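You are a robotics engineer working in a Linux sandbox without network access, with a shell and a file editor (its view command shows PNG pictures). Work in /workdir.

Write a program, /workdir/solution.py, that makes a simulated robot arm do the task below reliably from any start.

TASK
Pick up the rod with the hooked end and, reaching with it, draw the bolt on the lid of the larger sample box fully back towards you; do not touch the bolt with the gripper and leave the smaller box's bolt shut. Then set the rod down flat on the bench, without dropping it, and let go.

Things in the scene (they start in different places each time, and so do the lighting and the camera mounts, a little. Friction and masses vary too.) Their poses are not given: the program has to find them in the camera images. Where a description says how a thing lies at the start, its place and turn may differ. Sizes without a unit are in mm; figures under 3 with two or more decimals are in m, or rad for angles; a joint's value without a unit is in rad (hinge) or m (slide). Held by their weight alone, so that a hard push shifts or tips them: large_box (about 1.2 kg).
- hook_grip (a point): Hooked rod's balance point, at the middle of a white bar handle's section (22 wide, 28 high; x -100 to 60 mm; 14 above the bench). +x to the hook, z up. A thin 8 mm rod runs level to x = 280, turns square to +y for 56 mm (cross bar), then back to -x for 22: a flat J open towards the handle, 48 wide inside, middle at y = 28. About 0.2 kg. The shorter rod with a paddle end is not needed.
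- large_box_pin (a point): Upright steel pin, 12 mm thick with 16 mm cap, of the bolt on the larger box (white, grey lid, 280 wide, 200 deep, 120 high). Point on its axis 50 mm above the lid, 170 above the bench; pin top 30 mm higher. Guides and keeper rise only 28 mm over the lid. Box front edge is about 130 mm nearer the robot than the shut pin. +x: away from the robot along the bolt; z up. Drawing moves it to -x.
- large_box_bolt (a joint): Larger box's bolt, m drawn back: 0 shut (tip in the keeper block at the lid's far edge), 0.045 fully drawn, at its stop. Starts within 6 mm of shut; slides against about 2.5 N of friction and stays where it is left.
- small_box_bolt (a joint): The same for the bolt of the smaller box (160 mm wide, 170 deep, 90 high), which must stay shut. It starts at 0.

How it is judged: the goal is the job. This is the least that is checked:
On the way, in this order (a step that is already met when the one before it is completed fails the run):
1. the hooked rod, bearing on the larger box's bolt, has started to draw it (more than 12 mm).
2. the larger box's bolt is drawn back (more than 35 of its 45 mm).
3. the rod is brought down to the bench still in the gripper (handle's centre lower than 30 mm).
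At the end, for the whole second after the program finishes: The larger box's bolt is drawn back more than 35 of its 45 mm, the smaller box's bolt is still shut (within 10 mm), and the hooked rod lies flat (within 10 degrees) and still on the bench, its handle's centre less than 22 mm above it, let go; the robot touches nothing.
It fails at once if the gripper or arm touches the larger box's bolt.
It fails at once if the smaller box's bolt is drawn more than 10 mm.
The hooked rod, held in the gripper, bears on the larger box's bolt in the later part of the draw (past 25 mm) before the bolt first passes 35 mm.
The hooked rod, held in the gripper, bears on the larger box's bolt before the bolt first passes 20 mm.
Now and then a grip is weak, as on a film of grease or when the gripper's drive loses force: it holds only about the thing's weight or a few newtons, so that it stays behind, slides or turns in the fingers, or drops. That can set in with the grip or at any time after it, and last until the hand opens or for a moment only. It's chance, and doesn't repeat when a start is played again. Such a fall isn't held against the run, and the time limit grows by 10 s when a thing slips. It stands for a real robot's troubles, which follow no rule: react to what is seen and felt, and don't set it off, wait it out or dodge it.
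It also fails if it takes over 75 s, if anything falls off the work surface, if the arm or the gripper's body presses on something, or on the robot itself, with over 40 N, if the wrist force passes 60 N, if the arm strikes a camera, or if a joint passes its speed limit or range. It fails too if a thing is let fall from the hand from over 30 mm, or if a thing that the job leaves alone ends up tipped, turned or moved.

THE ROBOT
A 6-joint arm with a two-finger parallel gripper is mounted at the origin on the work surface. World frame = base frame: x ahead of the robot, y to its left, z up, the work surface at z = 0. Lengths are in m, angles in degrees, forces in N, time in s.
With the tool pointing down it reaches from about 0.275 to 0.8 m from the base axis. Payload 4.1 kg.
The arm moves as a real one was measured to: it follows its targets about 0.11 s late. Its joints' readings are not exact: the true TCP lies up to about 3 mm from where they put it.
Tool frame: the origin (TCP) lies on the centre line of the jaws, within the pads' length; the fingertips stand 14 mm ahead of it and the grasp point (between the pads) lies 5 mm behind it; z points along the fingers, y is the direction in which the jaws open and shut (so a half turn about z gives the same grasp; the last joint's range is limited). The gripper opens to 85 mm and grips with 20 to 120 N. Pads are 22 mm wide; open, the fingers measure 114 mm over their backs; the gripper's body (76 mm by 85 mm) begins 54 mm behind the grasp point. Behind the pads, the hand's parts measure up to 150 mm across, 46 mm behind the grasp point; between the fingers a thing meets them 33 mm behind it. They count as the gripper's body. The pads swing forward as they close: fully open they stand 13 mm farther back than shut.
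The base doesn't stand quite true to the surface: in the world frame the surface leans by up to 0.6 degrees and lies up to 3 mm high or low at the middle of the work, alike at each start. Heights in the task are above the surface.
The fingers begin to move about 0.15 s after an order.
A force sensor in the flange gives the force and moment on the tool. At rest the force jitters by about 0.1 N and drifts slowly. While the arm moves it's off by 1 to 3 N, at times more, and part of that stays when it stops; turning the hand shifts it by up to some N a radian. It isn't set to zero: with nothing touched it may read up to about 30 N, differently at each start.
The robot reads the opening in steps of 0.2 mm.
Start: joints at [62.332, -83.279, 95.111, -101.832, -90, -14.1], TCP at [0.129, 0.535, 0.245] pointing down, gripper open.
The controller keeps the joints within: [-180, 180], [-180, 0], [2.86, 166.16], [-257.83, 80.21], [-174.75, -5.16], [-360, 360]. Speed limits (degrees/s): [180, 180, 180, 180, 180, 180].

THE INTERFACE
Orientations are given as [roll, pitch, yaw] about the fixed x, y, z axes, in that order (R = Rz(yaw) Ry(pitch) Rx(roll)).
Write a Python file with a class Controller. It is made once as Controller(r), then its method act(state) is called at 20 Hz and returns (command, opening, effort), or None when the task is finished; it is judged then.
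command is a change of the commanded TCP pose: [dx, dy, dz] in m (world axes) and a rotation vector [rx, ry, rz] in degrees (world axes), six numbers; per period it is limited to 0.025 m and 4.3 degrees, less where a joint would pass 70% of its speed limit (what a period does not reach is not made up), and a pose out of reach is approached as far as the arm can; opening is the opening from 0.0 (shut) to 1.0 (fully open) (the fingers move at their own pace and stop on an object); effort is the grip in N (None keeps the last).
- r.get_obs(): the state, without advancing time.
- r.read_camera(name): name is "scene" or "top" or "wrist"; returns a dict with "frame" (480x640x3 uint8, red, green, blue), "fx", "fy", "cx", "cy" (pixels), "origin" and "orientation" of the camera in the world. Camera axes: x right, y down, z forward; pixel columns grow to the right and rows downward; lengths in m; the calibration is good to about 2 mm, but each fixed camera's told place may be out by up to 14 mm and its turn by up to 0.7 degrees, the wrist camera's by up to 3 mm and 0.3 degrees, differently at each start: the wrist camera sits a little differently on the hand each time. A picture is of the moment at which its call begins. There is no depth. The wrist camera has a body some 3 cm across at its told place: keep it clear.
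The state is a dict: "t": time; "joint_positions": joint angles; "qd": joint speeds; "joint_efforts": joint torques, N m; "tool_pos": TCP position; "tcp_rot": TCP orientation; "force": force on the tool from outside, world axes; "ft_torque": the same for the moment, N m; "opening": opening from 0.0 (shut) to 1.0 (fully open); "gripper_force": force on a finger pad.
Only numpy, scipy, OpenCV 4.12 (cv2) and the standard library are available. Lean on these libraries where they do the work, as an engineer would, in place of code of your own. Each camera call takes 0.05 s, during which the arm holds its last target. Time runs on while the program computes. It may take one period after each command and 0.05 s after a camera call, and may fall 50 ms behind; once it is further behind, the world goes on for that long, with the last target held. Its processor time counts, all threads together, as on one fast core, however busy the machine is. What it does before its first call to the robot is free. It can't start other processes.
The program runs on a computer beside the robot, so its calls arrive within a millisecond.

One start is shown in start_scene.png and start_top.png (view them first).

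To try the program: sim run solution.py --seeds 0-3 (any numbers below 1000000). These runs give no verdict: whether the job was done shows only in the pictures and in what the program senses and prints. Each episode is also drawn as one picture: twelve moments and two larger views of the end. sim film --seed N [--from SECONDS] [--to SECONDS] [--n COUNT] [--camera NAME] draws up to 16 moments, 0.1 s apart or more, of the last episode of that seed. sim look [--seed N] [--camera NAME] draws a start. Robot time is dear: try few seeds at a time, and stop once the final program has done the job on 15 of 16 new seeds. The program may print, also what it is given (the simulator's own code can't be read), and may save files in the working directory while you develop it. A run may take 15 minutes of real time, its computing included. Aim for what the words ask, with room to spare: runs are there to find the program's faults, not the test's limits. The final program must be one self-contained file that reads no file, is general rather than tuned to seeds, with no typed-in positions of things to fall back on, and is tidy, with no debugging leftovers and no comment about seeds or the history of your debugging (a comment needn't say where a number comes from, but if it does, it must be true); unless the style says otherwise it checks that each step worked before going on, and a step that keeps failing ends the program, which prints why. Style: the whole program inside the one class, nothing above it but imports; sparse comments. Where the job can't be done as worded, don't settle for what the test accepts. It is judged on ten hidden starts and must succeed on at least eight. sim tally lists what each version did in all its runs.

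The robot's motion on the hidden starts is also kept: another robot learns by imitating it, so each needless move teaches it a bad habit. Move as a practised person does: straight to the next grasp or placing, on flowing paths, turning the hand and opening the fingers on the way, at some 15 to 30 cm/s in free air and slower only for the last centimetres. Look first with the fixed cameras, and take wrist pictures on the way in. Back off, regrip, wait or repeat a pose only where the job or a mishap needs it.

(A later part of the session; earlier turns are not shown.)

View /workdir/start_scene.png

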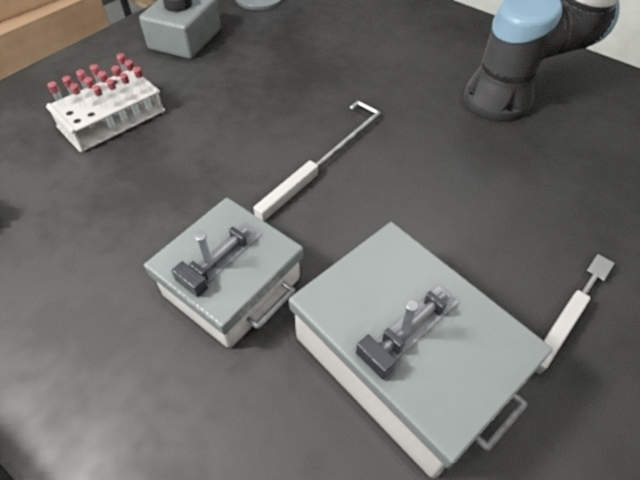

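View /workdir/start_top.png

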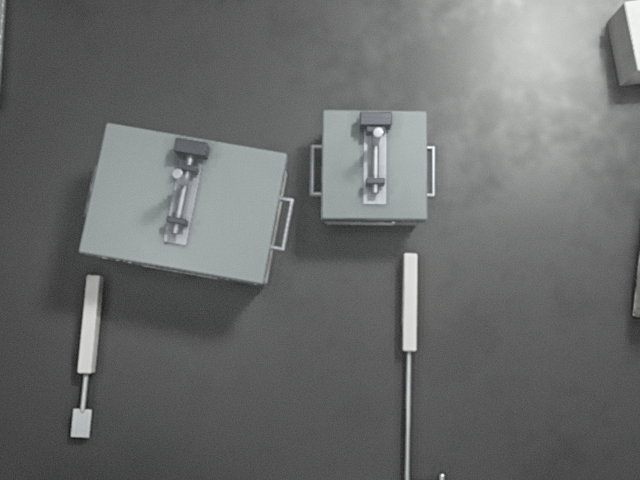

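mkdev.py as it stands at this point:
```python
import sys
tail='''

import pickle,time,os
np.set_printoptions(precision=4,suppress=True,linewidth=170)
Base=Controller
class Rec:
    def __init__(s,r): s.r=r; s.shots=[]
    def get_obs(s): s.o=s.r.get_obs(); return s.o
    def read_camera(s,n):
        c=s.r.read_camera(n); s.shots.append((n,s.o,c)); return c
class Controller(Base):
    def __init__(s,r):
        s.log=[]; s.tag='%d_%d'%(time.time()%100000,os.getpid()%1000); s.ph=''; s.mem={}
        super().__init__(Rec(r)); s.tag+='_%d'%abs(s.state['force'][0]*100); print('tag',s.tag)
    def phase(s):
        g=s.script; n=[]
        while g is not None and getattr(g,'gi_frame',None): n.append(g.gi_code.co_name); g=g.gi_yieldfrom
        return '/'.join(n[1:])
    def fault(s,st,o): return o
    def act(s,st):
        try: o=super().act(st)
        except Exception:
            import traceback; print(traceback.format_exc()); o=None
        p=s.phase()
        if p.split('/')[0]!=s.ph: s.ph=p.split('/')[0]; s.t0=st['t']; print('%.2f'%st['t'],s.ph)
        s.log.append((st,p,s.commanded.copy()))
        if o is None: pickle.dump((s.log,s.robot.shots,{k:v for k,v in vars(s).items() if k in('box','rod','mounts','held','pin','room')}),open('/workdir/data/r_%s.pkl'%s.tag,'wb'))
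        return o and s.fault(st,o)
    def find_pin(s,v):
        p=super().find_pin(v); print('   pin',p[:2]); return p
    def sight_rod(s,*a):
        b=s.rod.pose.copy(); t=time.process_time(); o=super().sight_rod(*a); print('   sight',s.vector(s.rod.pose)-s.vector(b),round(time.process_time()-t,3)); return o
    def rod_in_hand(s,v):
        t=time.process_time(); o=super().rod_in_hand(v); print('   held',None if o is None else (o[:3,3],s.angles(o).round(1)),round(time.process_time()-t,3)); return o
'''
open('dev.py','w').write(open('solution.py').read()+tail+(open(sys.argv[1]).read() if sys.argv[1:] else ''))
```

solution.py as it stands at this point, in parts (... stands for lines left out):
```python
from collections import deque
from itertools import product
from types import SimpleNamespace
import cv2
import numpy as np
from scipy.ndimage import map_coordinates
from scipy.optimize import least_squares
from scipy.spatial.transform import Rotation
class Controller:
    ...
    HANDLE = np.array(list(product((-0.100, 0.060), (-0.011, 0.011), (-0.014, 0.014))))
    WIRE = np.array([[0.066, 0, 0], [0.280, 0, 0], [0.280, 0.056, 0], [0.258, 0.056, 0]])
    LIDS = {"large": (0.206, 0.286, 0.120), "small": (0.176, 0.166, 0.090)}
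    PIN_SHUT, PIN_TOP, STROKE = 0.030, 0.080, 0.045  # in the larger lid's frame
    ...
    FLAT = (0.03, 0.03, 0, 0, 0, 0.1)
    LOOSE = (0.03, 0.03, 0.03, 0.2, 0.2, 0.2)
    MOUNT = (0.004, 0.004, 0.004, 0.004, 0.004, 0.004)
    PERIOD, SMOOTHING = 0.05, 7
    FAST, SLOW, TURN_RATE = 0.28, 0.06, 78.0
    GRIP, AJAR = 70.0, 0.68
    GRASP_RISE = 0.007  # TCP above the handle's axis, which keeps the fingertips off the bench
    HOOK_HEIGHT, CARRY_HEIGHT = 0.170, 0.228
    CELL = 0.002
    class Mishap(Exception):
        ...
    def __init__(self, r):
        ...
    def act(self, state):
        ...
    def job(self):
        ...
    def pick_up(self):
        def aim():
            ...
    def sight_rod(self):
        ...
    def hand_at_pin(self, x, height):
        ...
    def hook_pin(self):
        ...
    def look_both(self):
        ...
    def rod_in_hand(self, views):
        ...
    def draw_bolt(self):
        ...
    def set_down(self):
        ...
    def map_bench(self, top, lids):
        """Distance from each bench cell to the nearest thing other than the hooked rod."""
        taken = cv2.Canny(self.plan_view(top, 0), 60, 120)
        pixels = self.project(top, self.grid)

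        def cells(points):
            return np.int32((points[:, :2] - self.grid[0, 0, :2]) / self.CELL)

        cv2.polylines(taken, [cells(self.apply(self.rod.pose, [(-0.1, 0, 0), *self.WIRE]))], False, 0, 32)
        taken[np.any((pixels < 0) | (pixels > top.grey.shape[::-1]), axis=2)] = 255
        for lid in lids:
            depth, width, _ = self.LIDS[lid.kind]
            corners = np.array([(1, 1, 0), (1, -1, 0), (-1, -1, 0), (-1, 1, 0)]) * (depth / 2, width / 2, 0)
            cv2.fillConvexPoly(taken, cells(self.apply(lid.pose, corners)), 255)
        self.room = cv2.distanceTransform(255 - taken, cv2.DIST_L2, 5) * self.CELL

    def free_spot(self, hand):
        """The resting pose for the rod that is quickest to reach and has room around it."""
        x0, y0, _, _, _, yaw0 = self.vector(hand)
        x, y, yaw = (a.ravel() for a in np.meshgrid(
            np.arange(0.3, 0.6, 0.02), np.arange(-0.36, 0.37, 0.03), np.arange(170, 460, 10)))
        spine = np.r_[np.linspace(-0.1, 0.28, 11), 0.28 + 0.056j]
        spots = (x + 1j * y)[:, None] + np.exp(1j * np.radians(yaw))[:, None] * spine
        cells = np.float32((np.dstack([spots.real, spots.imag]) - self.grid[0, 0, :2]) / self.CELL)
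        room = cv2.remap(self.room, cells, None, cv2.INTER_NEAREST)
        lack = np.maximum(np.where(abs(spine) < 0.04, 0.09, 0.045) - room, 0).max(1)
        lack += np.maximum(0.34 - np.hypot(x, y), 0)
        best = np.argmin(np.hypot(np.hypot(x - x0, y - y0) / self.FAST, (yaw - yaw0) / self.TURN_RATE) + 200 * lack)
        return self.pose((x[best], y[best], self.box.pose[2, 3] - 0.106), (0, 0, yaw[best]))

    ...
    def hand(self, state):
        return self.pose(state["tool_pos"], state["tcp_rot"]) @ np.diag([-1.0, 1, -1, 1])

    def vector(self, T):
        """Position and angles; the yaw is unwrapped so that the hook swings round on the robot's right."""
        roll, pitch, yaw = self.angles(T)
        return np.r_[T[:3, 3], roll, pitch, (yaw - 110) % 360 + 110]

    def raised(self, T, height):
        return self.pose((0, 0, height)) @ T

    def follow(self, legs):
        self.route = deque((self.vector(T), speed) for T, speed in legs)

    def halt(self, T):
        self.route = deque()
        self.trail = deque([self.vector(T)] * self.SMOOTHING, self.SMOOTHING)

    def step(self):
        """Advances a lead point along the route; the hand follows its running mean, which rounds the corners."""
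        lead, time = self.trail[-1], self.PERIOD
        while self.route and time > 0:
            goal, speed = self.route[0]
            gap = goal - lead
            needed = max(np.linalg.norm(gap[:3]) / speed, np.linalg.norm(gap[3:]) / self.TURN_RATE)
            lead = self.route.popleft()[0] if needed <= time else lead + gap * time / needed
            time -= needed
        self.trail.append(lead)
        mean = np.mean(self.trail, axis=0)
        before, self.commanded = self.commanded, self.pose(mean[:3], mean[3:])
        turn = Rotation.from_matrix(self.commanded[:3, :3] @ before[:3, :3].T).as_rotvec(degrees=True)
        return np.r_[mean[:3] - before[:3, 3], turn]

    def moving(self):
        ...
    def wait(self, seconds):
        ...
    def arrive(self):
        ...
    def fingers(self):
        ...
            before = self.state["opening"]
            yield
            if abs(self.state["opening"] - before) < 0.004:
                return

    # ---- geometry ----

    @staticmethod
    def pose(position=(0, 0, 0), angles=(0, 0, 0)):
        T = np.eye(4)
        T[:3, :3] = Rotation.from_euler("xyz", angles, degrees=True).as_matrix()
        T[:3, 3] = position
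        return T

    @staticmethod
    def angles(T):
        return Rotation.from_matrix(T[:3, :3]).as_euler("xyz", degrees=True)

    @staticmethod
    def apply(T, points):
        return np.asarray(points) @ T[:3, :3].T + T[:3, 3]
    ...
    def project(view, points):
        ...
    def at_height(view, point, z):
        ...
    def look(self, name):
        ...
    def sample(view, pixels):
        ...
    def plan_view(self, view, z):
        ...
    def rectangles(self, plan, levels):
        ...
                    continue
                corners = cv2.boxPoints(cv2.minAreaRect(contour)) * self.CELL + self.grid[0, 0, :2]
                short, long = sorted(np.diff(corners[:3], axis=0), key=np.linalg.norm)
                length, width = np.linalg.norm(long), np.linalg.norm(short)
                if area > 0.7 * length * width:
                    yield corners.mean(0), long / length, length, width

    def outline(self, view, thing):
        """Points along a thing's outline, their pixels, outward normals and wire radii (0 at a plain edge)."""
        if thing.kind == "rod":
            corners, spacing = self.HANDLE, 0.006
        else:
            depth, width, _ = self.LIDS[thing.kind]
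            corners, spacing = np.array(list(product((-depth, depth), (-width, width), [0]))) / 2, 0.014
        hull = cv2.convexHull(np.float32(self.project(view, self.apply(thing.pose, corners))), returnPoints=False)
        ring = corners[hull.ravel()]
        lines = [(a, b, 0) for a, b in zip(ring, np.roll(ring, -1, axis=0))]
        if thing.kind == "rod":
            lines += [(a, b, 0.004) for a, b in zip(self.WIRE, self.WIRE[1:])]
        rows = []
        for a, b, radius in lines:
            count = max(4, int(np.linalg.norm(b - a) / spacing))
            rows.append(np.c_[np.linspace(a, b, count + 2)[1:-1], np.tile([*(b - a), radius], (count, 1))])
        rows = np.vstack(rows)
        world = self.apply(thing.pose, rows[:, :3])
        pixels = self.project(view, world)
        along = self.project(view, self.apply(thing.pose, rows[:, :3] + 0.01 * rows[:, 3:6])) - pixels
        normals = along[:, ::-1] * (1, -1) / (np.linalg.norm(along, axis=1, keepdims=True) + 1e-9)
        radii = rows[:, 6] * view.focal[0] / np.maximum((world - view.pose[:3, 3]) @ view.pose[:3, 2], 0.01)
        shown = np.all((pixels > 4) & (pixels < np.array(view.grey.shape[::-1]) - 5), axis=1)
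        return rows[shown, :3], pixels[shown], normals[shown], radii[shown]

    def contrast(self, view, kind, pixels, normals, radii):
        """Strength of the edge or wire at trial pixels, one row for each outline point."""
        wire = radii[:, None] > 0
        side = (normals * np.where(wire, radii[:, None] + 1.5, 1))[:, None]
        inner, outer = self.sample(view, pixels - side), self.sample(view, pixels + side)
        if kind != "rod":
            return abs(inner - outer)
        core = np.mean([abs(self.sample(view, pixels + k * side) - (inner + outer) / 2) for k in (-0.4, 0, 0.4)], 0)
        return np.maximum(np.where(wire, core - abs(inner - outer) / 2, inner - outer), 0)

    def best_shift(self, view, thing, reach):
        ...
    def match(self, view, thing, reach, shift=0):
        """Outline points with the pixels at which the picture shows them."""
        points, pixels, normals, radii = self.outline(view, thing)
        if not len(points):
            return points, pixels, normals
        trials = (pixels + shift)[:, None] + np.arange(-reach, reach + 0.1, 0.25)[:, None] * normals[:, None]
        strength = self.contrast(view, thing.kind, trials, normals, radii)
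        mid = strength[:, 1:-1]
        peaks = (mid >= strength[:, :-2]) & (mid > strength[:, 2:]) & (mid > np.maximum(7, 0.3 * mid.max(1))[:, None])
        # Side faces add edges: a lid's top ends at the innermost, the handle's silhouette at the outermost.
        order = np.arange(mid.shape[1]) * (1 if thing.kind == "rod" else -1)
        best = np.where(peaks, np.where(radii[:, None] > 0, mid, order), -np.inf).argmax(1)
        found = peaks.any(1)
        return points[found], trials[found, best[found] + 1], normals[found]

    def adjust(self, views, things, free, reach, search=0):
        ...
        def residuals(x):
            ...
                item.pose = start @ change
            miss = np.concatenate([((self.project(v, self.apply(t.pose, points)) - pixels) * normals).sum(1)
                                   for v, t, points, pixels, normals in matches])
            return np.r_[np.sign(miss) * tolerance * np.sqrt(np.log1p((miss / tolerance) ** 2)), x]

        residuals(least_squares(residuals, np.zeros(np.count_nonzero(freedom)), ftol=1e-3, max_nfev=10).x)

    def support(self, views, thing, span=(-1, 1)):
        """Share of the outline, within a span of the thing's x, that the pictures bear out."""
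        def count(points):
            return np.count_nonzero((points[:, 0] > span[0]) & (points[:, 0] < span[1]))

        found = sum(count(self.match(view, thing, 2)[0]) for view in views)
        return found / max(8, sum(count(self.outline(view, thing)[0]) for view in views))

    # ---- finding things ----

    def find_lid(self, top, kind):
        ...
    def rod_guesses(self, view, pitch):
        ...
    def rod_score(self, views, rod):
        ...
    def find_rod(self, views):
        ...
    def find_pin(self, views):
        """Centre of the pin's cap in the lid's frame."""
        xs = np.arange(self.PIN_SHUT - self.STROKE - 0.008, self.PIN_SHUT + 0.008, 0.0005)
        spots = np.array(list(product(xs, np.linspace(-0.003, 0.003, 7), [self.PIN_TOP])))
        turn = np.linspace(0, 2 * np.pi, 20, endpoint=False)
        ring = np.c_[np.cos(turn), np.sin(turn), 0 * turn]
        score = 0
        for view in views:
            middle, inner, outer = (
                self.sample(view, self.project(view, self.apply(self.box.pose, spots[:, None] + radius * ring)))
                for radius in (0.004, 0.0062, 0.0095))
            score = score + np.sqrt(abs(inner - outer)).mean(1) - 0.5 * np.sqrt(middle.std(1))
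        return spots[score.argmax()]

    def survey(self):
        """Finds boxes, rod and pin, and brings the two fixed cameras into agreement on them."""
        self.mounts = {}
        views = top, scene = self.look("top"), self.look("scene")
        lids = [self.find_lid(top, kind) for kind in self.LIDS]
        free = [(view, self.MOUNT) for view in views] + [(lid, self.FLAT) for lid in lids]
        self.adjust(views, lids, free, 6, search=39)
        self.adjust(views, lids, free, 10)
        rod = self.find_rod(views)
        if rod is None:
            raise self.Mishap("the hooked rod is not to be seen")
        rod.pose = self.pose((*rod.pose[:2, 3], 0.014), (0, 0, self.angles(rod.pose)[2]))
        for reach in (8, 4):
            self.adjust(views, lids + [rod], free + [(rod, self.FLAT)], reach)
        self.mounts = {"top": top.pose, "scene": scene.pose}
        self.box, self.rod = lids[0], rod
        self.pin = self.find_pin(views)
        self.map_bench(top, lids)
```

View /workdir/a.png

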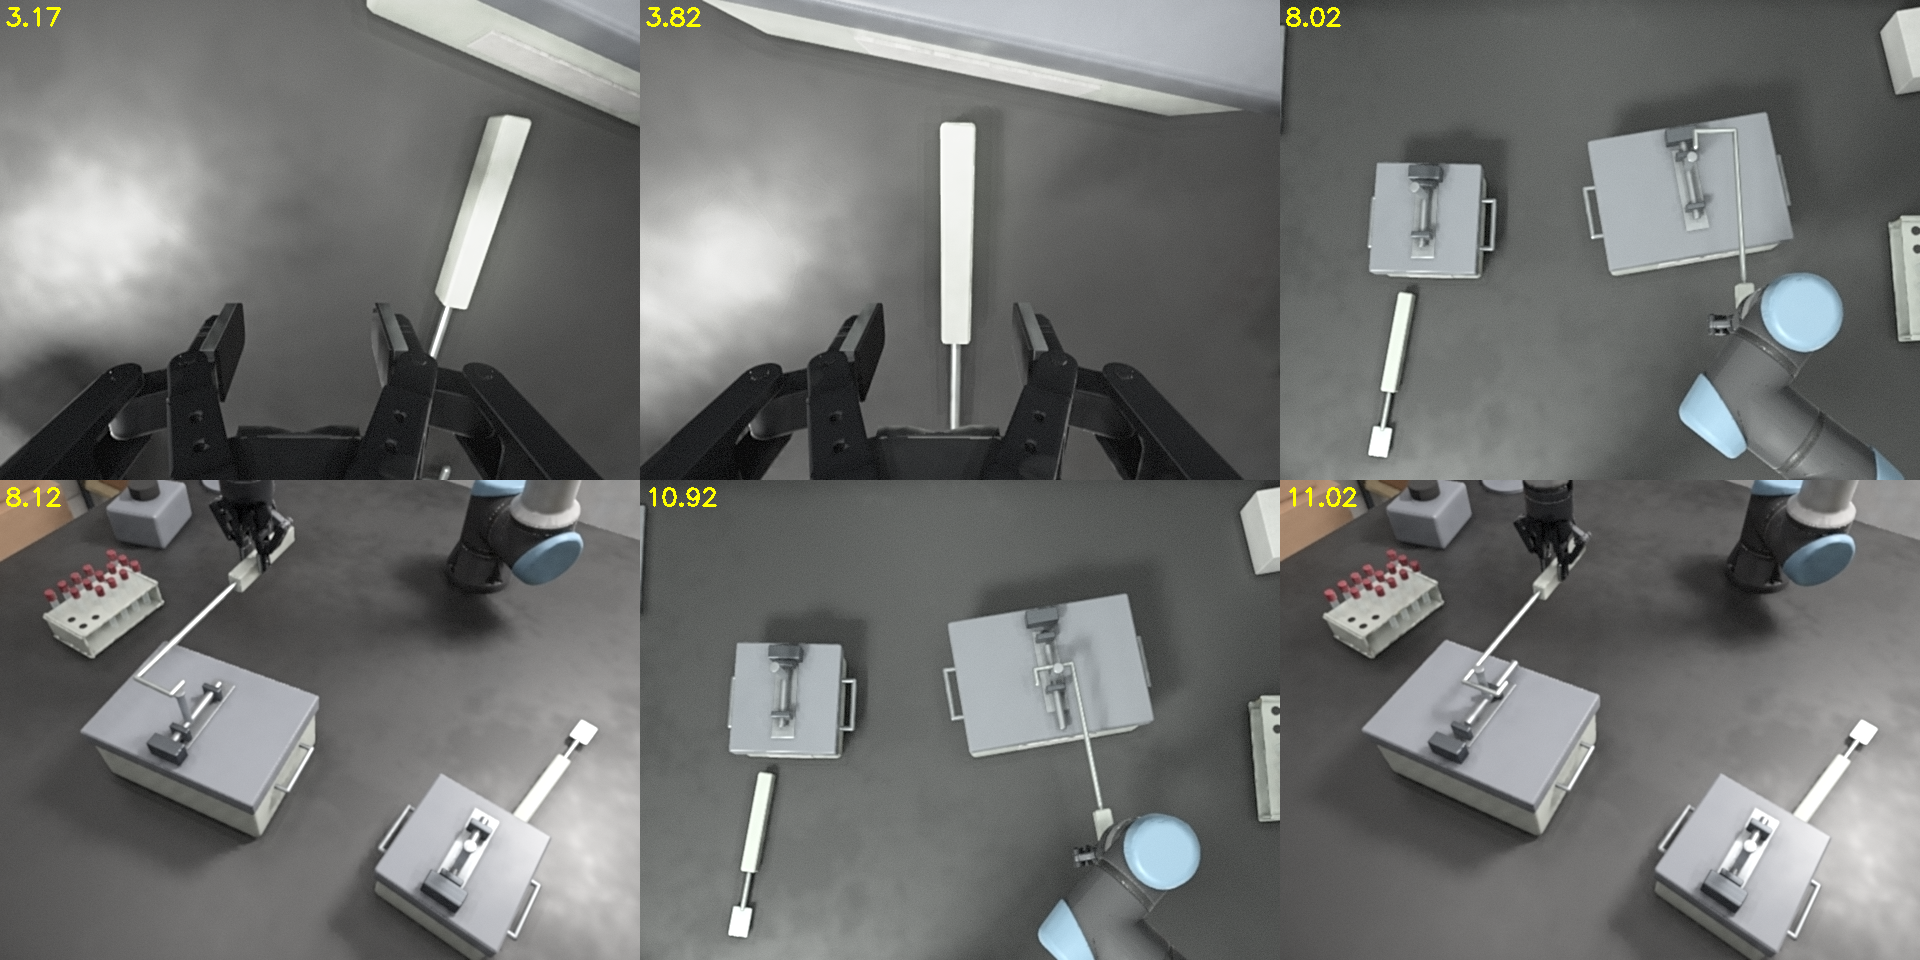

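```bash
cd /workdir; cat > chk.py <<'E'
import pickle,sys,glob,cv2,numpy as np
from types import SimpleNamespace as NS
np.set_printoptions(precision=4,suppress=True,linewidth=200)
exec(open('solution.py').read())
def mk(v):
    c=Controller.__new__(Controller); vars(c).update(v); return c
def view(c,sh):
    n,o,s=sh; c.robot=NS(get_obs=lambda:o,read_camera=lambda _:s); return c.look(n)
if __name__=='__main__':
  ims=[]
  for f in sorted(glob.glob('data/r_*')):
    log,shots,v=pickle.load(open(f,'rb')); c=mk(v)
    for sh in shots:
        w=view(c,sh)
        if sh[0]!='wrist':
            l=NS(kind='large',pose=c.box.pose)
            for r in(6,4): c.adjust([w],[l],[(l,c.FLAT)],r)
            D=np.linalg.inv(c.box.pose)@l.pose
            print(sh[0],round(sh[1]['t'],2),D[:2,3]*1e3,c.angles(D)[2].round(2),c.find_pin([w])[:2])
        else:
            im=sh[2]['frame'][...,::-1].copy()
            for p in c.outline(w,c.rod)[1]: cv2.circle(im,tuple(np.int32(np.round(p)).tolist()),1,(0,0,255),-1)
            ims.append(im)
  cv2.imwrite('a.png',np.vstack([np.hstack(ims[:2]),np.hstack(ims[2:4])]))
E
python3 chk.py
```

View /workdir/a.png

```text
top 0.0 [-0.0688  0.3239] -0.15 [ 0.03  -0.001]
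scene 0.05 [ 0.0702 -0.2908] 0.09 [ 0.031 -0.001]
top 8.02 [0.1826 0.2951] -0.06 [ 0.03  -0.001]
scene 8.12 [ 0.1231 -0.4992] 0.21 [0.0285 0.001 ]
top 10.92 [-2.5079  0.2639] -0.18 [-0.0175 -0.001 ]
scene 11.02 [-2.4835 -0.4827] 0.17 [0.0035 0.003 ]
top 0.0 [ 0.2475 -0.0873] -0.1 [0.0255 0.    ]
scene 0.05 [-0.0799  0.1091] 0.07 [0.024 0.001]
top 8.33 [ 0.1755 -0.1775] -0.08 [0.0255 0.    ]
scene 8.43 [-0.0736  0.0437] 0.11 [0.0235 0.    ]
top 11.13 [-1.4564 -0.0264] -0.11 [-0.017 -0.001]
scene 11.23 [-2.0715  0.1598] 0.11 [-0.017  0.001]
```

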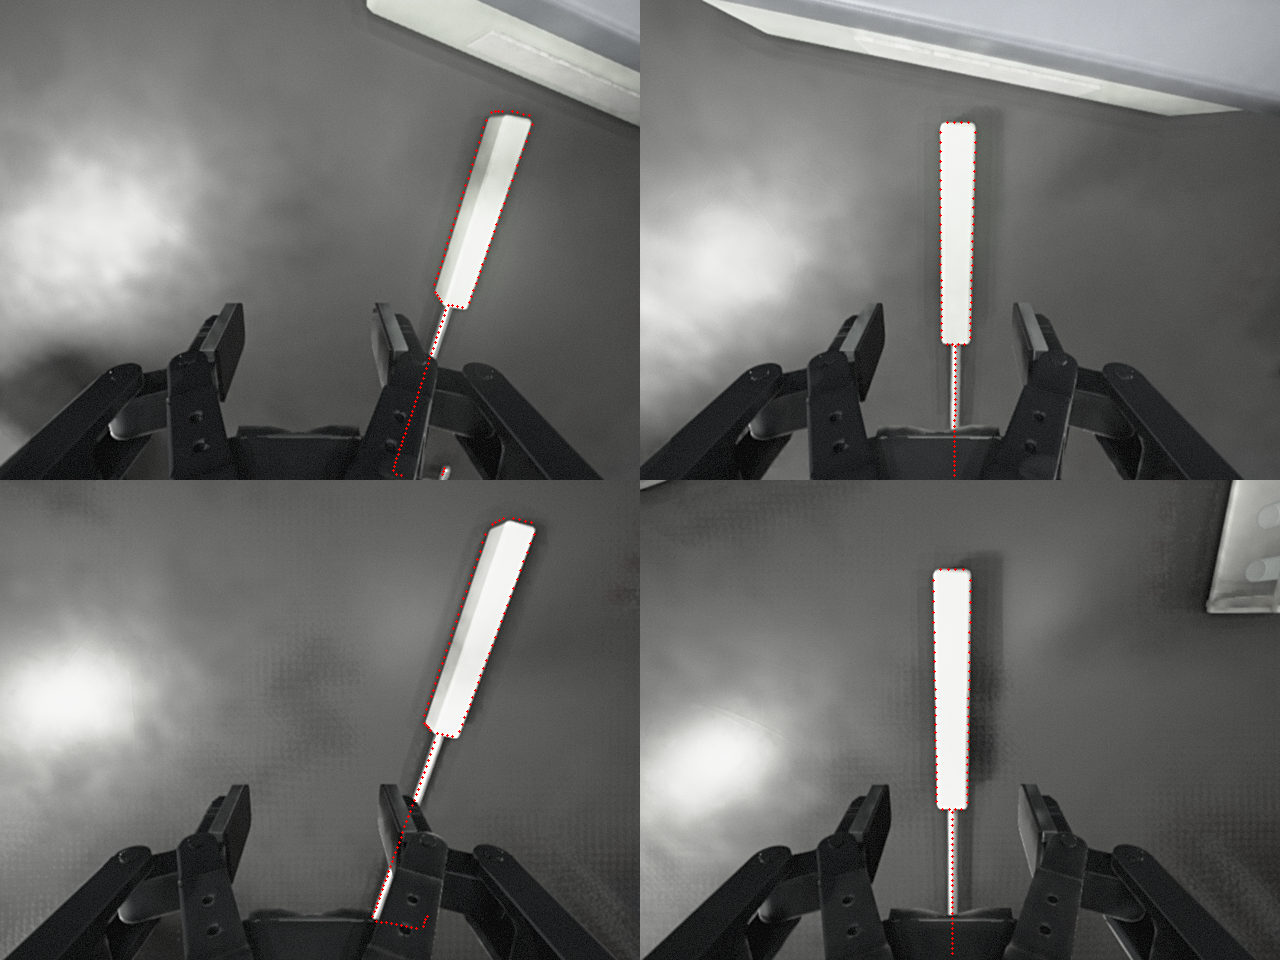

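```bash
cd /workdir; cat > motion.txt <<'E'
    PERIOD, SMOOTHING = 0.05, 7
    FAST, SLOW, CREEP, TURN_RATE = 0.28, 0.06, 0.011, 78.0
    GRIP, AJAR = 70.0, 0.68
    GRASP_RISE = 0.008  # TCP above the handle's axis, which keeps the fingertips off the bench
    CARRY_HEIGHT = 0.228
    CELL = 0.002
    ATTEMPTS = 6

    class Mishap(Exception):
        pass

    def __init__(self, r):
        x, y = np.meshgrid(np.arange(0, 1, self.CELL), np.arange(-0.6, 0.6, self.CELL))
        self.grid = np.dstack([x, y, 0 * x])
        self.robot = r
        self.state = r.get_obs()
        self.commanded = self.vector(self.hand(self.state))
        self.halt()
        self.opening = self.state["opening"]
        self.forces = deque(maxlen=10)
        self.mounts = {}
        self.held = None  # the rod's pose in the hand frame
        self.script = self.job()

    def act(self, state):
        self.state = state
        self.forces.append(state["force"])
        try:
            if self.held is not None and state["opening"] < 0.15:
                self.held = None
                self.script.throw(self.Mishap("the rod slipped out of the fingers"))
            else:
                next(self.script)
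        except StopIteration:
            return None
        except self.Mishap as reason:
            print(f"Giving up: {reason}.")
            return None
        return self.step(), self.opening, self.GRIP

    # ---- the job ----

    def job(self):
        self.survey()
        for attempt in range(self.ATTEMPTS):
            try:
                yield from self.carry_on(first=attempt == 0)
                print("Done: the bolt is drawn and the rod lies on the bench.")
                return
            except self.Mishap as reason:
                print(f"At {self.state['t']:.1f} s: {reason}.")
                self.route.clear()
                trouble = reason
        raise trouble

    def carry_on(self, first):
        """Does what is left of the job. A rod still held after a mishap is laid down for a fresh grip."""
        if self.held is not None:
            yield from self.lift_clear()
        else:
            if not first:
                yield from self.find_again()
            yield from self.pick_up(first)
            if not self.drawn():
                yield from self.carry_to_pin(first)
                yield from self.draw_bolt()
            elif self.lies_flat():
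                self.follow([(self.raised(self.lead(), 0.04), 0.15)])
            else:
                yield from self.lift_clear()
        yield from self.set_down()
        yield from self.let_go()

    def drawn(self):
        return self.PIN_SHUT - self.pin[0] > self.STROKE - 0.0035

    def lies_flat(self):
        return abs(self.rod.pose[2, 2]) > np.cos(np.radians(5))

    def pick_up(self, first):
        def legs():
            grasp = self.raised(self.rod.pose @ self.flip(self.rod.pose), self.GRASP_RISE)
            return [(grasp @ self.pose((0, 0, back)), speed)
                    for back, speed in ((0.13, self.FAST), (0.015, 0.2), (0, self.SLOW))]

        self.opening = self.AJAR
        self.follow(legs())
        if first:
            yield from self.until(lambda: np.linalg.norm(self.state["tool_pos"] - self.rod.pose[:3, 3]) < 0.21)
            self.sight_rod(anchor=True)
            self.follow(legs())
        yield from self.until(lambda: len(self.route) < 3)
        yield from self.wait(0.35)
        if not self.sight_rod(anchor=first):
            self.rod = None
            self.halt()
            raise self.Mishap("the handle is not under the hand")
        self.follow(legs()[1:])
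        yield from self.until(lambda: not self.route)
        yield from self.wait(0.15)
        self.opening = 0.0
        yield from self.until(self.arrived)
        yield from self.fingers()
        if not 0.2 < self.state["opening"] < 0.29:
            raise self.Mishap("the fingers did not close squarely on the handle")
        x, _, z = self.apply(np.linalg.inv(self.hand(self.state)), self.rod.pose[:3, 3])
        self.held = self.as_gripped = self.pose((x, 0, z)) @ self.flip(self.rod.pose)

    def hand_at_pin(self, x, height):
        """Hand pose in which the middle of the cross bar would touch a pin at x in the lid's frame."""
        middle = self.box.pose @ self.pose((x + 0.010, 0, height - self.LIDS["large"][2]))
        return middle @ self.flip(self.held) @ self.pose((-0.280, -0.028, 0)) @ np.linalg.inv(self.held)

    def carry_to_pin(self, first):
        hover = self.hand_at_pin(self.pin[0] + 0.018, self.CARRY_HEIGHT)
        start, end = self.vector(self.lead()), self.vector(hover)
        # After a mishap the rod may lie close to things, so it rises fully before it swings.
        high = start + (0.35 if first else 0) * (end - start)
        self.follow([(self.raised(self.eased_off(), 0.004), self.SLOW), (self.raised(self.eased_off(), 0.11), 0.22),
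                     (self.pose((*high[:2], end[2]), high[3:]), self.FAST), (hover, self.FAST)])
        yield from self.until(lambda: not self.route)
        yield from self.wait(0.15)
        views = yield from self.look_both()
        self.find_bolt(views)
        self.check_hold(views)

    def draw_bolt(self):
        stop = self.PIN_SHUT - self.STROKE
        for _ in range(3):
            # The hook slides down the pin as it pulls, which presses the loose box onto the bench.
            self.follow([(self.hand_at_pin(self.pin[0] + 0.016, 0.180), 0.13),
                         (self.hand_at_pin(stop + 0.003, 0.166), self.SLOW),
                         (self.hand_at_pin(stop - 0.0012, 0.165), 0.015)])
            yield from self.until(self.arrived, limit=7)
            self.lift()
            views = yield from self.look_both()
            self.find_bolt(views)
            self.check_hold(views)
            if self.drawn():
                return
        raise self.Mishap("the bolt does not come fully back")

    def eased_off(self):
        """The present hand pose, advanced if need be so that the cross bar can rise past the pin's cap."""
        rod = self.lead() @ self.held
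        x, y, _ = self.apply(np.linalg.inv(rod) @ self.box.pose, self.pin)
        hooked = 0.262 < x < 0.282 and 0 < y < 0.056
        return self.pose(rod[:3, 0] * 0.011 * hooked) @ self.lead()

    def lift(self):
        hand = self.eased_off()
        lowest = self.apply(hand @ self.held, self.WIRE)[:, 2].min()
        rise = max(self.bench[2, 3] + self.CARRY_HEIGHT - lowest, 0.004)
        self.follow([(self.raised(hand, 0.004), self.SLOW), (self.raised(hand, rise), 0.18)])

    def lift_clear(self):
        """Lifts a rod that may be loose in the fingers until its hook is seen to be above the pin."""
        for _ in range(4):
            yield from self.until(self.arrived)
            yield from self.wait(0.15)
            self.held = self.rod_in_hand((yield from self.look_both()))
            if self.apply(self.lead() @ self.held, self.WIRE)[:, 2].min() > self.bench[2, 3] + 0.215:
                return
            self.lift()
        raise self.Mishap("the hook does not come clear")

    def set_down(self):
        yield from self.until(lambda: not self.route)
        rod = self.lead() @ self.held
        rest = self.free_spot() @ self.flip(self.held) if rod[2, 3] > 0.1 else self.rod.pose
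        height = rod[2, 3] - rest[2, 3]

        def legs(held, margin):
            hand = rest @ np.linalg.inv(held)
            return [(self.raised(hand, rise), speed) for rise, speed in (
                (height, self.FAST), (margin + 0.012, self.FAST), (margin, self.SLOW), (-0.015, self.CREEP))]

        firm = self.grip_unchanged()
        if firm:
            yield
            self.follow(legs(self.as_gripped, 0.006))
            yield from self.until(lambda: len(self.route) < 4 and self.lead()[2, 3] < 0.13)
            firm = self.grip_unchanged()
        if not firm:
            self.route.clear()
            yield from self.lift_clear()
            height = (self.lead() @ self.held)[2, 3] - rest[2, 3]
            self.follow(legs(self.held, 0.014))
        yield from self.until(lambda: len(self.route) < 3)
        yield from self.until(lambda: self.push()[2] > 2.2 or self.arrived())
        if self.arrived():
            raise self.Mishap("the bench was not felt under the rod")
        self.halt()
        rod = self.hand(self.state) @ (self.as_gripped if firm else self.held)
        if rod[2, 3] > rest[2, 3] + 0.012:
            raise self.Mishap("the rod touched something above the bench")
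        self.rod = SimpleNamespace(kind="rod", pose=rest)

    def let_go(self):
        self.held, self.opening = None, self.AJAR
        yield from self.wait(0.3)
        self.follow([(self.lead() @ self.pose((0, 0, 0.08)), 0.2)])
        yield from self.until(self.arrived)
        self.find_bolt((yield from self.look_both()))
        if not self.sight_rod():
            raise self.Mishap("the rod does not lie where it was put")
        if not self.drawn():
            raise self.Mishap("the bolt is still to be drawn")

    def find_again(self):
        """Looks for the rod under the hand, and failing that with the arm out of the fixed cameras' way."""
        self.opening = self.AJAR
        yield from self.fingers()
        x, y, z, _, _, yaw = self.vector(self.lead())
        if self.rod and self.lies_flat() and np.linalg.norm(self.rod.pose[:2, 3] - (x, y)) < 0.03:
            self.follow([(self.raised(self.lead(), max(0.09 - z, 0)), 0.2)])
            yield from self.until(self.arrived)
            if self.sight_rod():
                return
        self.follow([(self.raised(self.lead(), 0.27 - self.lead()[2, 3]), self.FAST)])
        for turn in (45, 70):
            bearing = min(np.arctan2(y, x) + np.radians(turn), np.radians(75))
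            aside = self.pose((0.45 * np.cos(bearing), 0.45 * np.sin(bearing), 0.27), (0, 0, yaw))
            self.route.append((self.vector(aside), self.FAST))
            yield from self.until(self.arrived)
            views = yield from self.look_both()
            self.find_bolt(views)
            self.rod = self.find_rod(views)
            if self.rod and abs(self.rod.pose[2, 1]) > 0.6:
                raise self.Mishap("the rod lies on its side")
            if self.rod:
                return
        raise self.Mishap("the hooked rod is not to be seen")

    # ---- motion ----

    def hand(self, state):
        return self.pose(state["tool_pos"], state["tcp_rot"]) @ np.diag([-1.0, 1, -1, 1])

    def vector(self, T):
        """Position and angles; the yaw is unwrapped so that the hook swings round on the robot's right."""
        roll, pitch, yaw = self.angles(T)
        return np.r_[T[:3, 3], roll, pitch, (yaw - 110) % 360 + 110]

    def lead(self):
        return self.pose(*np.split(self.trail[-1], 2))

    def follow(self, legs):
        self.route = deque((self.vector(T), speed) for T, speed in legs)

    def halt(self):
        self.route = deque()
        self.trail = deque([self.vector(self.hand(self.state))] * self.SMOOTHING, self.SMOOTHING)

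    def step(self):
        """Advances a lead point along the route; the hand follows its running mean, which rounds the corners."""
        lead, time = self.trail[-1], self.PERIOD
        while self.route and time > 0:
            goal, speed = self.route[0]
            gap = goal - lead
            needed = max(np.linalg.norm(gap[:3]) / speed, np.linalg.norm(gap[3:]) / self.TURN_RATE)
            lead = self.route.popleft()[0] if needed <= time else lead + gap * time / needed
            time -= needed
        self.trail.append(lead)
        move = np.mean(self.trail, axis=0) - self.commanded
        move /= max(1, np.linalg.norm(move[:3]) / 0.02, np.linalg.norm(move[3:]) / 4)
        before, after = Rotation.from_euler("xyz", [self.commanded[3:], (self.commanded + move)[3:]], degrees=True)
        self.commanded = self.commanded + move
        return np.r_[move[:3], (after * before.inv()).as_rotvec(degrees=True)]

    def arrived(self):
        return not self.route and np.allclose(self.commanded, self.trail[-1], rtol=0, atol=1e-6)

    def push(self):
        """Recent change of the wrist force, which leaves out the sensor's offset and drift."""
        return self.forces[-1] - np.median(self.forces, axis=0)

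    def until(self, done, limit=12):
        while not done():
            if np.linalg.norm(self.push()) > limit:
                self.halt()
                self.forces = deque([self.state["force"]], self.forces.maxlen)
                raise self.Mishap("the hand met unexpected resistance")
            yield

    def wait(self, seconds):
        for _ in range(round(seconds / self.PERIOD)):
            yield

    def fingers(self):
        yield from self.wait(0.2)
        for _ in range(30):
            before = self.state["opening"]
            yield
            if abs(self.state["opening"] - before) < 0.004:
                return

E
cat > tail.txt <<'E'

    def find_bolt(self, views):
        for reach in (12, 4):
            self.adjust(views, [self.box], [(self.box, self.FLAT)], reach, search=30 if reach > 4 else 0)
        self.pin = self.find_pin(views)

    def sight_rod(self, anchor=False):
        """Refines the lying rod's pose with the wrist camera; anchoring moves the whole survey along with it."""
        wrist = self.look("wrist")
        handle = SimpleNamespace(kind="handle", pose=self.rod.pose)
        self.adjust([wrist], [handle], [(handle, self.FLAT)], 12, search=36)
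        self.adjust([wrist], [handle], [(handle, self.FLAT)], 16)
        self.adjust([wrist], [handle], [(handle, (0.01, 0.01, 0.001, 0, 0, 0.05))], 5)
        if min(self.support([wrist], handle, span) for span in ((-1, -0.09), (-1, 1), (0.05, 1))) < 0.5:
            return False
        if anchor:
            for pose in (self.bench, self.box.pose, *self.mounts.values()):
                pose[:3, 3] += handle.pose[:3, 3] - self.rod.pose[:3, 3]
        self.rod.pose = handle.pose
        return True

    # ---- the rod in the hand ----

    @staticmethod
    def from_hand(view):
        return SimpleNamespace(**{**vars(view), "pose": np.linalg.inv(view.hand) @ view.pose})

    def rod_in_hand(self, views):
        views = [self.from_hand(view) for view in views]

        def fit(rod):
            for reach in (10, 6, 3):
                self.adjust(views, [rod], [(rod, (0.01, 0.004, 0.004, 0, 0.05, 0.01))], reach)
            return min(self.support(views, rod, span) for span in ((0.062, 0.279), (0.279, 1)))

        rod = SimpleNamespace(kind="rod", pose=self.held)
        if fit(rod) > 0.6:
            return rod.pose
        slips = [SimpleNamespace(kind="rod", pose=self.pose(angles=(0, pitch, 0)) @ self.as_gripped @ self.pose((x, 0, 0)))
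                 for pitch in range(-36, 61, 4) for x in np.arange(-0.02, 0.07, 0.02)]
        slips.sort(key=lambda slip: -self.support(views, slip, (0.02, 1), reach=8))
        score, rod = max(((fit(slip), slip) for slip in [rod] + slips[:8]), key=lambda f: f[0])
        if score < 0.4:
            raise self.Mishap("the rod is not to be seen in the hand")
        return rod.pose

    def check_hold(self, views):
        self.held = self.rod_in_hand(views)
        if self.slip(self.held) > 0.014:
            raise self.Mishap("the rod has shifted in the fingers")

    def slip(self, held):
        return np.linalg.norm(self.apply(held, self.HANDLE) - self.apply(self.as_gripped, self.HANDLE), axis=1).max()

    def grip_unchanged(self):
        """Whether the wrist camera still sees the handle's butt where it was gripped."""
        wrist = self.from_hand(self.look("wrist"))
        butt = SimpleNamespace(kind="butt", pose=self.as_gripped)
        for reach in (14, 4):
            self.adjust([wrist], [butt], [(butt, (0.004, 0.004, 0.002, 0, 0.01, 0.01))], reach)
        seen = min(self.support([wrist], butt, span) for span in ((-1, -0.099), (-1, 1))) > 0.5
        moved = self.apply(butt.pose, self.HANDLE) - self.apply(self.as_gripped, self.HANDLE)
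        return seen and abs(moved[:, [0, 2]]).max() < 0.004

    # ---- room on the bench ----

    def map_bench(self, top, lids):
        """Distance from each bench cell to the nearest thing other than the hooked rod."""
        def cells(thing, points):
            return np.int32((self.apply(thing.pose, points) - self.grid[0, 0])[:, :2] / self.CELL)

        taken = cv2.Canny(self.plan_view(top, 0), 60, 120)
        cv2.polylines(taken, [cells(self.rod, [(-0.1, 0, 0), *self.WIRE])], False, 0, 32)
        pixels = self.project(top, self.grid)
        taken[np.any((pixels < 0) | (pixels > top.grey.shape[::-1]), axis=2)] = 255
        for lid in lids:
            cv2.fillConvexPoly(taken, cv2.convexHull(cells(lid, self.corners(lid.kind))), 255)
        self.room = cv2.distanceTransform(255 - taken, cv2.DIST_L2, 5) * self.CELL
        self.bench = self.pose(self.grid[0, 0])

    def free_spot(self):
        """The resting pose for the rod that is quickest to reach and has room around it."""
        x0, y0, _, _, _, yaw0 = self.vector(self.lead())
        x, y, yaw = (a.ravel() for a in np.meshgrid(
            np.arange(0.3, 0.6, 0.02), np.arange(-0.36, 0.37, 0.03), np.arange(170, 460, 10)))
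        spine = np.r_[np.linspace(-0.1, 0.28, 11), 0.28 + 0.056j]
        spots = (x + 1j * y)[:, None] + np.exp(1j * np.radians(yaw))[:, None] * spine
        cells = np.float32((np.dstack([spots.real, spots.imag]) - self.bench[:2, 3]) / self.CELL)
        room = cv2.remap(self.room, cells, None, cv2.INTER_NEAREST)
        lack = np.maximum(np.where(abs(spine) < 0.04, 0.09, 0.045) - room, 0).max(1)
        lack += np.maximum(0.34 - np.hypot(x, y), 0)
        best = np.argmin(np.hypot(np.hypot(x - x0, y - y0) / self.FAST, (yaw - yaw0) / self.TURN_RATE) + 200 * lack)
        return self.pose((x[best], y[best], self.bench[2, 3] + 0.014), (0, 0, yaw[best]))
E
cat head.txt motion.txt vision.txt tail.txt > solution.py; rm head.txt motion.txt vision.txt tail.txt off3.py
python3 - <<'E'
s=open('solution.py').read()
def rep(a,b):
    global s
    assert s.count(a)==1,a
    s=s.replace(a,b)
rep('''        if thing.kind == "rod":
            corners, spacing = self.HANDLE, 0.006
        else:
            depth, width, _ = self.LIDS[thing.kind]
            corners, spacing = np.array(list(product((-depth, depth), (-width, width), [0]))) / 2, 0.014
''','''        corners, spacing = self.corners(thing.kind), 0.014 if thing.kind in self.LIDS else 0.006
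''')
rep('''    def outline(self''','''    def corners(self, kind):
        if kind in self.LIDS:
            depth, width, _ = self.LIDS[kind]
            return np.array(list(product((-depth, depth), (-width, width), [0]))) / 2
        return np.minimum(self.HANDLE, (-0.02, 1, 1)) if kind == "butt" else self.HANDLE

    def outline(self''')
rep('count = max(4, int','count = max(6, int')
rep('if kind != "rod":','if kind in self.LIDS:')
rep('(1 if thing.kind == "rod" else -1)','(-1 if thing.kind in self.LIDS else 1)')
rep('''span=(-1, 1)):''','''span=(-1, 1), reach=2):''')
rep('self.match(view, thing, 2)','self.match(view, thing, reach)')
rep('''    @staticmethod
    def project''','''    def raised(self, T, height):
        return self.pose((0, 0, height)) @ T

    def flip(self, rod):
        """Half a turn about the rod's length if it is upside down."""
        return self.pose(angles=(180 * (rod[2, 2] < 0), 0, 0))

    @staticmethod
    def project''')
rep('''        for view in views:
            middle,''','''        for view, weight in zip(views, (1, 0.5)):
            middle,''')
rep("score + np.sqrt(abs(inner - outer)).mean(1) - 0.5 * np.sqrt(middle.std(1))","score + weight * (np.sqrt(abs(inner - outer)).mean(1) - 0.5 * np.sqrt(middle.std(1)))")
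rep('''        self.mounts = {}
        views = top''','''        views = top''')
rep('''        for reach in (12, 4):
            self.adjust(views, [self.box], [(self.box, self.FLAT)], reach, search=30 if reach > 4 else 0)
''','''        self.adjust(views[:1], [self.box], [(self.box, self.FLAT)], 8, search=33)
        self.adjust(views, [self.box], [(self.box, self.FLAT)], 4)
''')
open('solution.py','w').write(s)
s=open('mkdev.py').read()
rep("def sight_rod(s,*a):","def sight_rod(s,**a):"); rep("sight_rod(*a); print('   sight',","sight_rod(**a); print('   sight',o,")
rep("n[1:]","n[2:]"); rep("'held','pin'","'as_gripped','bench','pin'")
rep('''    def find_pin(s,v):
        p=super().find_pin(v); print('   pin',p[:2]); return p
''','''    def find_pin(s,v):
        p=super().find_pin(v); b=s.box.pose[:2,3]-v[0].pose[:2,3]; b0=s.mem.setdefault('b',b); print('   drawn %.1f y %.0f boxshift'%(30-p[0]*1e3,p[1]*1e3),((b-b0)*1e3).round(1)); return p
    def adjust(s,v,t,*a,**k):
        super().adjust(v,t,*a,**k); s.lastfit=t[0]
    def grip_unchanged(s):
        o=super().grip_unchanged(); print('   firm',o,((s.lastfit.pose-s.as_gripped)[:3,3]*1e3).round(1),s.angles(s.lastfit.pose).round(1)); return o
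    def find_rod(s,v):
        o=super().find_rod(v); print('   rod',o and (s.vector(o.pose).round(3),round(float(s.rod_score(v,o)),2))); return o
    def let_go(s):
        print('   touch at %.1f mm'%(1e3*((s.hand(s.state)@s.as_gripped)[2,3]-s.rod.pose[2,3]))); return super().let_go()
''')
open('mkdev.py','w').write(s)
E
python3 mkdev.py; sim run dev.py --seeds 2-5
```

```text
seed 2: ran (9.1 s, 0.3 s of it while the program computed)
  peaks (forces smoothed over 0.04 s; joint_speed as a share of its limit): {'wrist_N': 6.42, 'joint_speed': 0.33}
  printed:
    tag 88030_594_45
       rod (array([  0.519,  -0.213,   0.013,   0.233,  -0.63 , 193.33 ]), 0.97)
       drawn 3.5 y -2 boxshift [0. 0.]
    0.00 pick_up
       sight True [-0.0113 -0.0095 -0.0039  0.      0.     -0.5982] 0.021
       sight True [ 0.0014  0.003   0.0001  0.      0.     -0.1561] 0.02
    5.05 carry_to_pin
    Traceback (most recent call last):
      File "/workdir/dev.py", line 686, in act
        try: o=super().act(st)
               ~~~~~~~~~~~^^^^
      File "/workdir/dev.py", line 61, in act
        next(self.script)
        ~~~~^^^^^^^^^^^^^
      File "/workdir/dev.py", line 75, in job
        yield from self.carry_on(first=attempt == 0)
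      File "/workdir/dev.py", line 93, in carry_on
        yield from self.carry_to_pin(first)
      File "/workdir/dev.py", line 151, in carry_to_pin
        views = yield from self.look_both()
                           ^^^^^^^^^^^^^^
    AttributeError: 'Controller' object has no attribute 'look_both'
    
    7.80 
seed 3: ran (9.39 s, 0.29 s of it while the program computed)
  peaks (forces smoothed over 0.04 s; joint_speed as a share of its limit): {'wrist_N': 6.32, 'joint_speed': 0.42}
  printed:
    tag 88030_595_549
       rod (array([  0.501,  -0.217,   0.015,   1.967,  -0.44 , 179.178]), 0.92)
       drawn 1.0 y -1 boxshift [0. 0.]
    0.00 pick_up
       sight True [-0.0121 -0.0068 -0.0042  0.      0.     -0.6885] 0.022
       sight True [ 0.0022  0.0024  0.0019  0.      0.     -0.2237] 0.019
    4.99 carry_to_pin
    Traceback (most recent call last):
      File "/workdir/dev.py", line 686, in act
        try: o=super().act(st)
               ~~~~~~~~~~~^^^^
      File "/workdir/dev.py", line 61, in act
        next(self.script)
        ~~~~^^^^^^^^^^^^^
      File "/workdir/dev.py", line 75, in job
        yield from self.carry_on(first=attempt == 0)
      File "/workdir/dev.py", line 93, in carry_on
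        yield from self.carry_to_pin(first)
      File "/workdir/dev.py", line 151, in carry_to_pin
        views = yield from self.look_both()
                           ^^^^^^^^^^^^^^
    AttributeError: 'Controller' object has no attribute 'look_both'
    
    8.09 
seed 4: ran (8.73 s, 0.28 s of it while the program computed)
  peaks (forces smoothed over 0.04 s; joint_speed as a share of its limit): {'wrist_N': 6.26, 'joint_speed': 0.32}
  printed:
    tag 88030_597_1365
       rod (array([  0.483,  -0.145,   0.021,   3.22 ,   0.019, 206.806]), 1.0)
       drawn 3.0 y -2 boxshift [0. 0.]
    0.00 pick_up
       sight True [ 0.0055 -0.0049 -0.0049  0.      0.      0.4641] 0.024
       sight True [ 0.0017  0.0012 -0.0006  0.      0.     -0.7237] 0.017
    4.78 carry_to_pin
    Traceback (most recent call last):
      File "/workdir/dev.py", line 686, in act
        try: o=super().act(st)
               ~~~~~~~~~~~^^^^
      File "/workdir/dev.py", line 61, in act
        next(self.script)
        ~~~~^^^^^^^^^^^^^
      File "/workdir/dev.py", line 75, in job
        yield from self.carry_on(first=attempt == 0)
      File "/workdir/dev.py", line 93, in carry_on
        yield from self.carry_to_pin(first)
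      File "/workdir/dev.py", line 151, in carry_to_pin
        views = yield from self.look_both()
                           ^^^^^^^^^^^^^^
    AttributeError: 'Controller' object has no attribute 'look_both'
    
    7.43 
seed 5: ran (9.07 s, 0.33 s of it while the program computed)
  peaks (forces smoothed over 0.04 s; joint_speed as a share of its limit): {'wrist_N': 5.97, 'joint_speed': 0.42}
  printed:
    tag 88030_599_268
       rod (array([  0.486,  -0.22 ,   0.014,  -0.053,  -1.244, 199.906]), 0.95)
       drawn 6.0 y 0 boxshift [0. 0.]
    0.00 pick_up
       sight False [0. 0. 0. 0. 0. 0.] 0.022
       sight True [-0.0095 -0.0017 -0.0027  0.      0.     -0.5722] 0.02
    5.03 carry_to_pin
    Traceback (most recent call last):
      File "/workdir/dev.py", line 686, in act
        try: o=super().act(st)
               ~~~~~~~~~~~^^^^
      File "/workdir/dev.py", line 61, in act
        next(self.script)
        ~~~~^^^^^^^^^^^^^
      File "/workdir/dev.py", line 75, in job
        yield from self.carry_on(first=attempt == 0)
      File "/workdir/dev.py", line 93, in carry_on
        yield from self.carry_to_pin(first)
      File "/workdir/dev.py", line 151, in carry_to_pin
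        views = yield from self.look_both()
                           ^^^^^^^^^^^^^^
    AttributeError: 'Controller' object has no attribute 'look_both'
    
    7.78 
seed 2 drawn, picture: /workdir/pics/film_14_2.png
seed 3 drawn, picture: /workdir/pics/film_14_3.png
seed 4 drawn, picture: /workdir/pics/film_14_4.png
seed 5 drawn, picture: /workdir/pics/film_14_5.png
4 run
```

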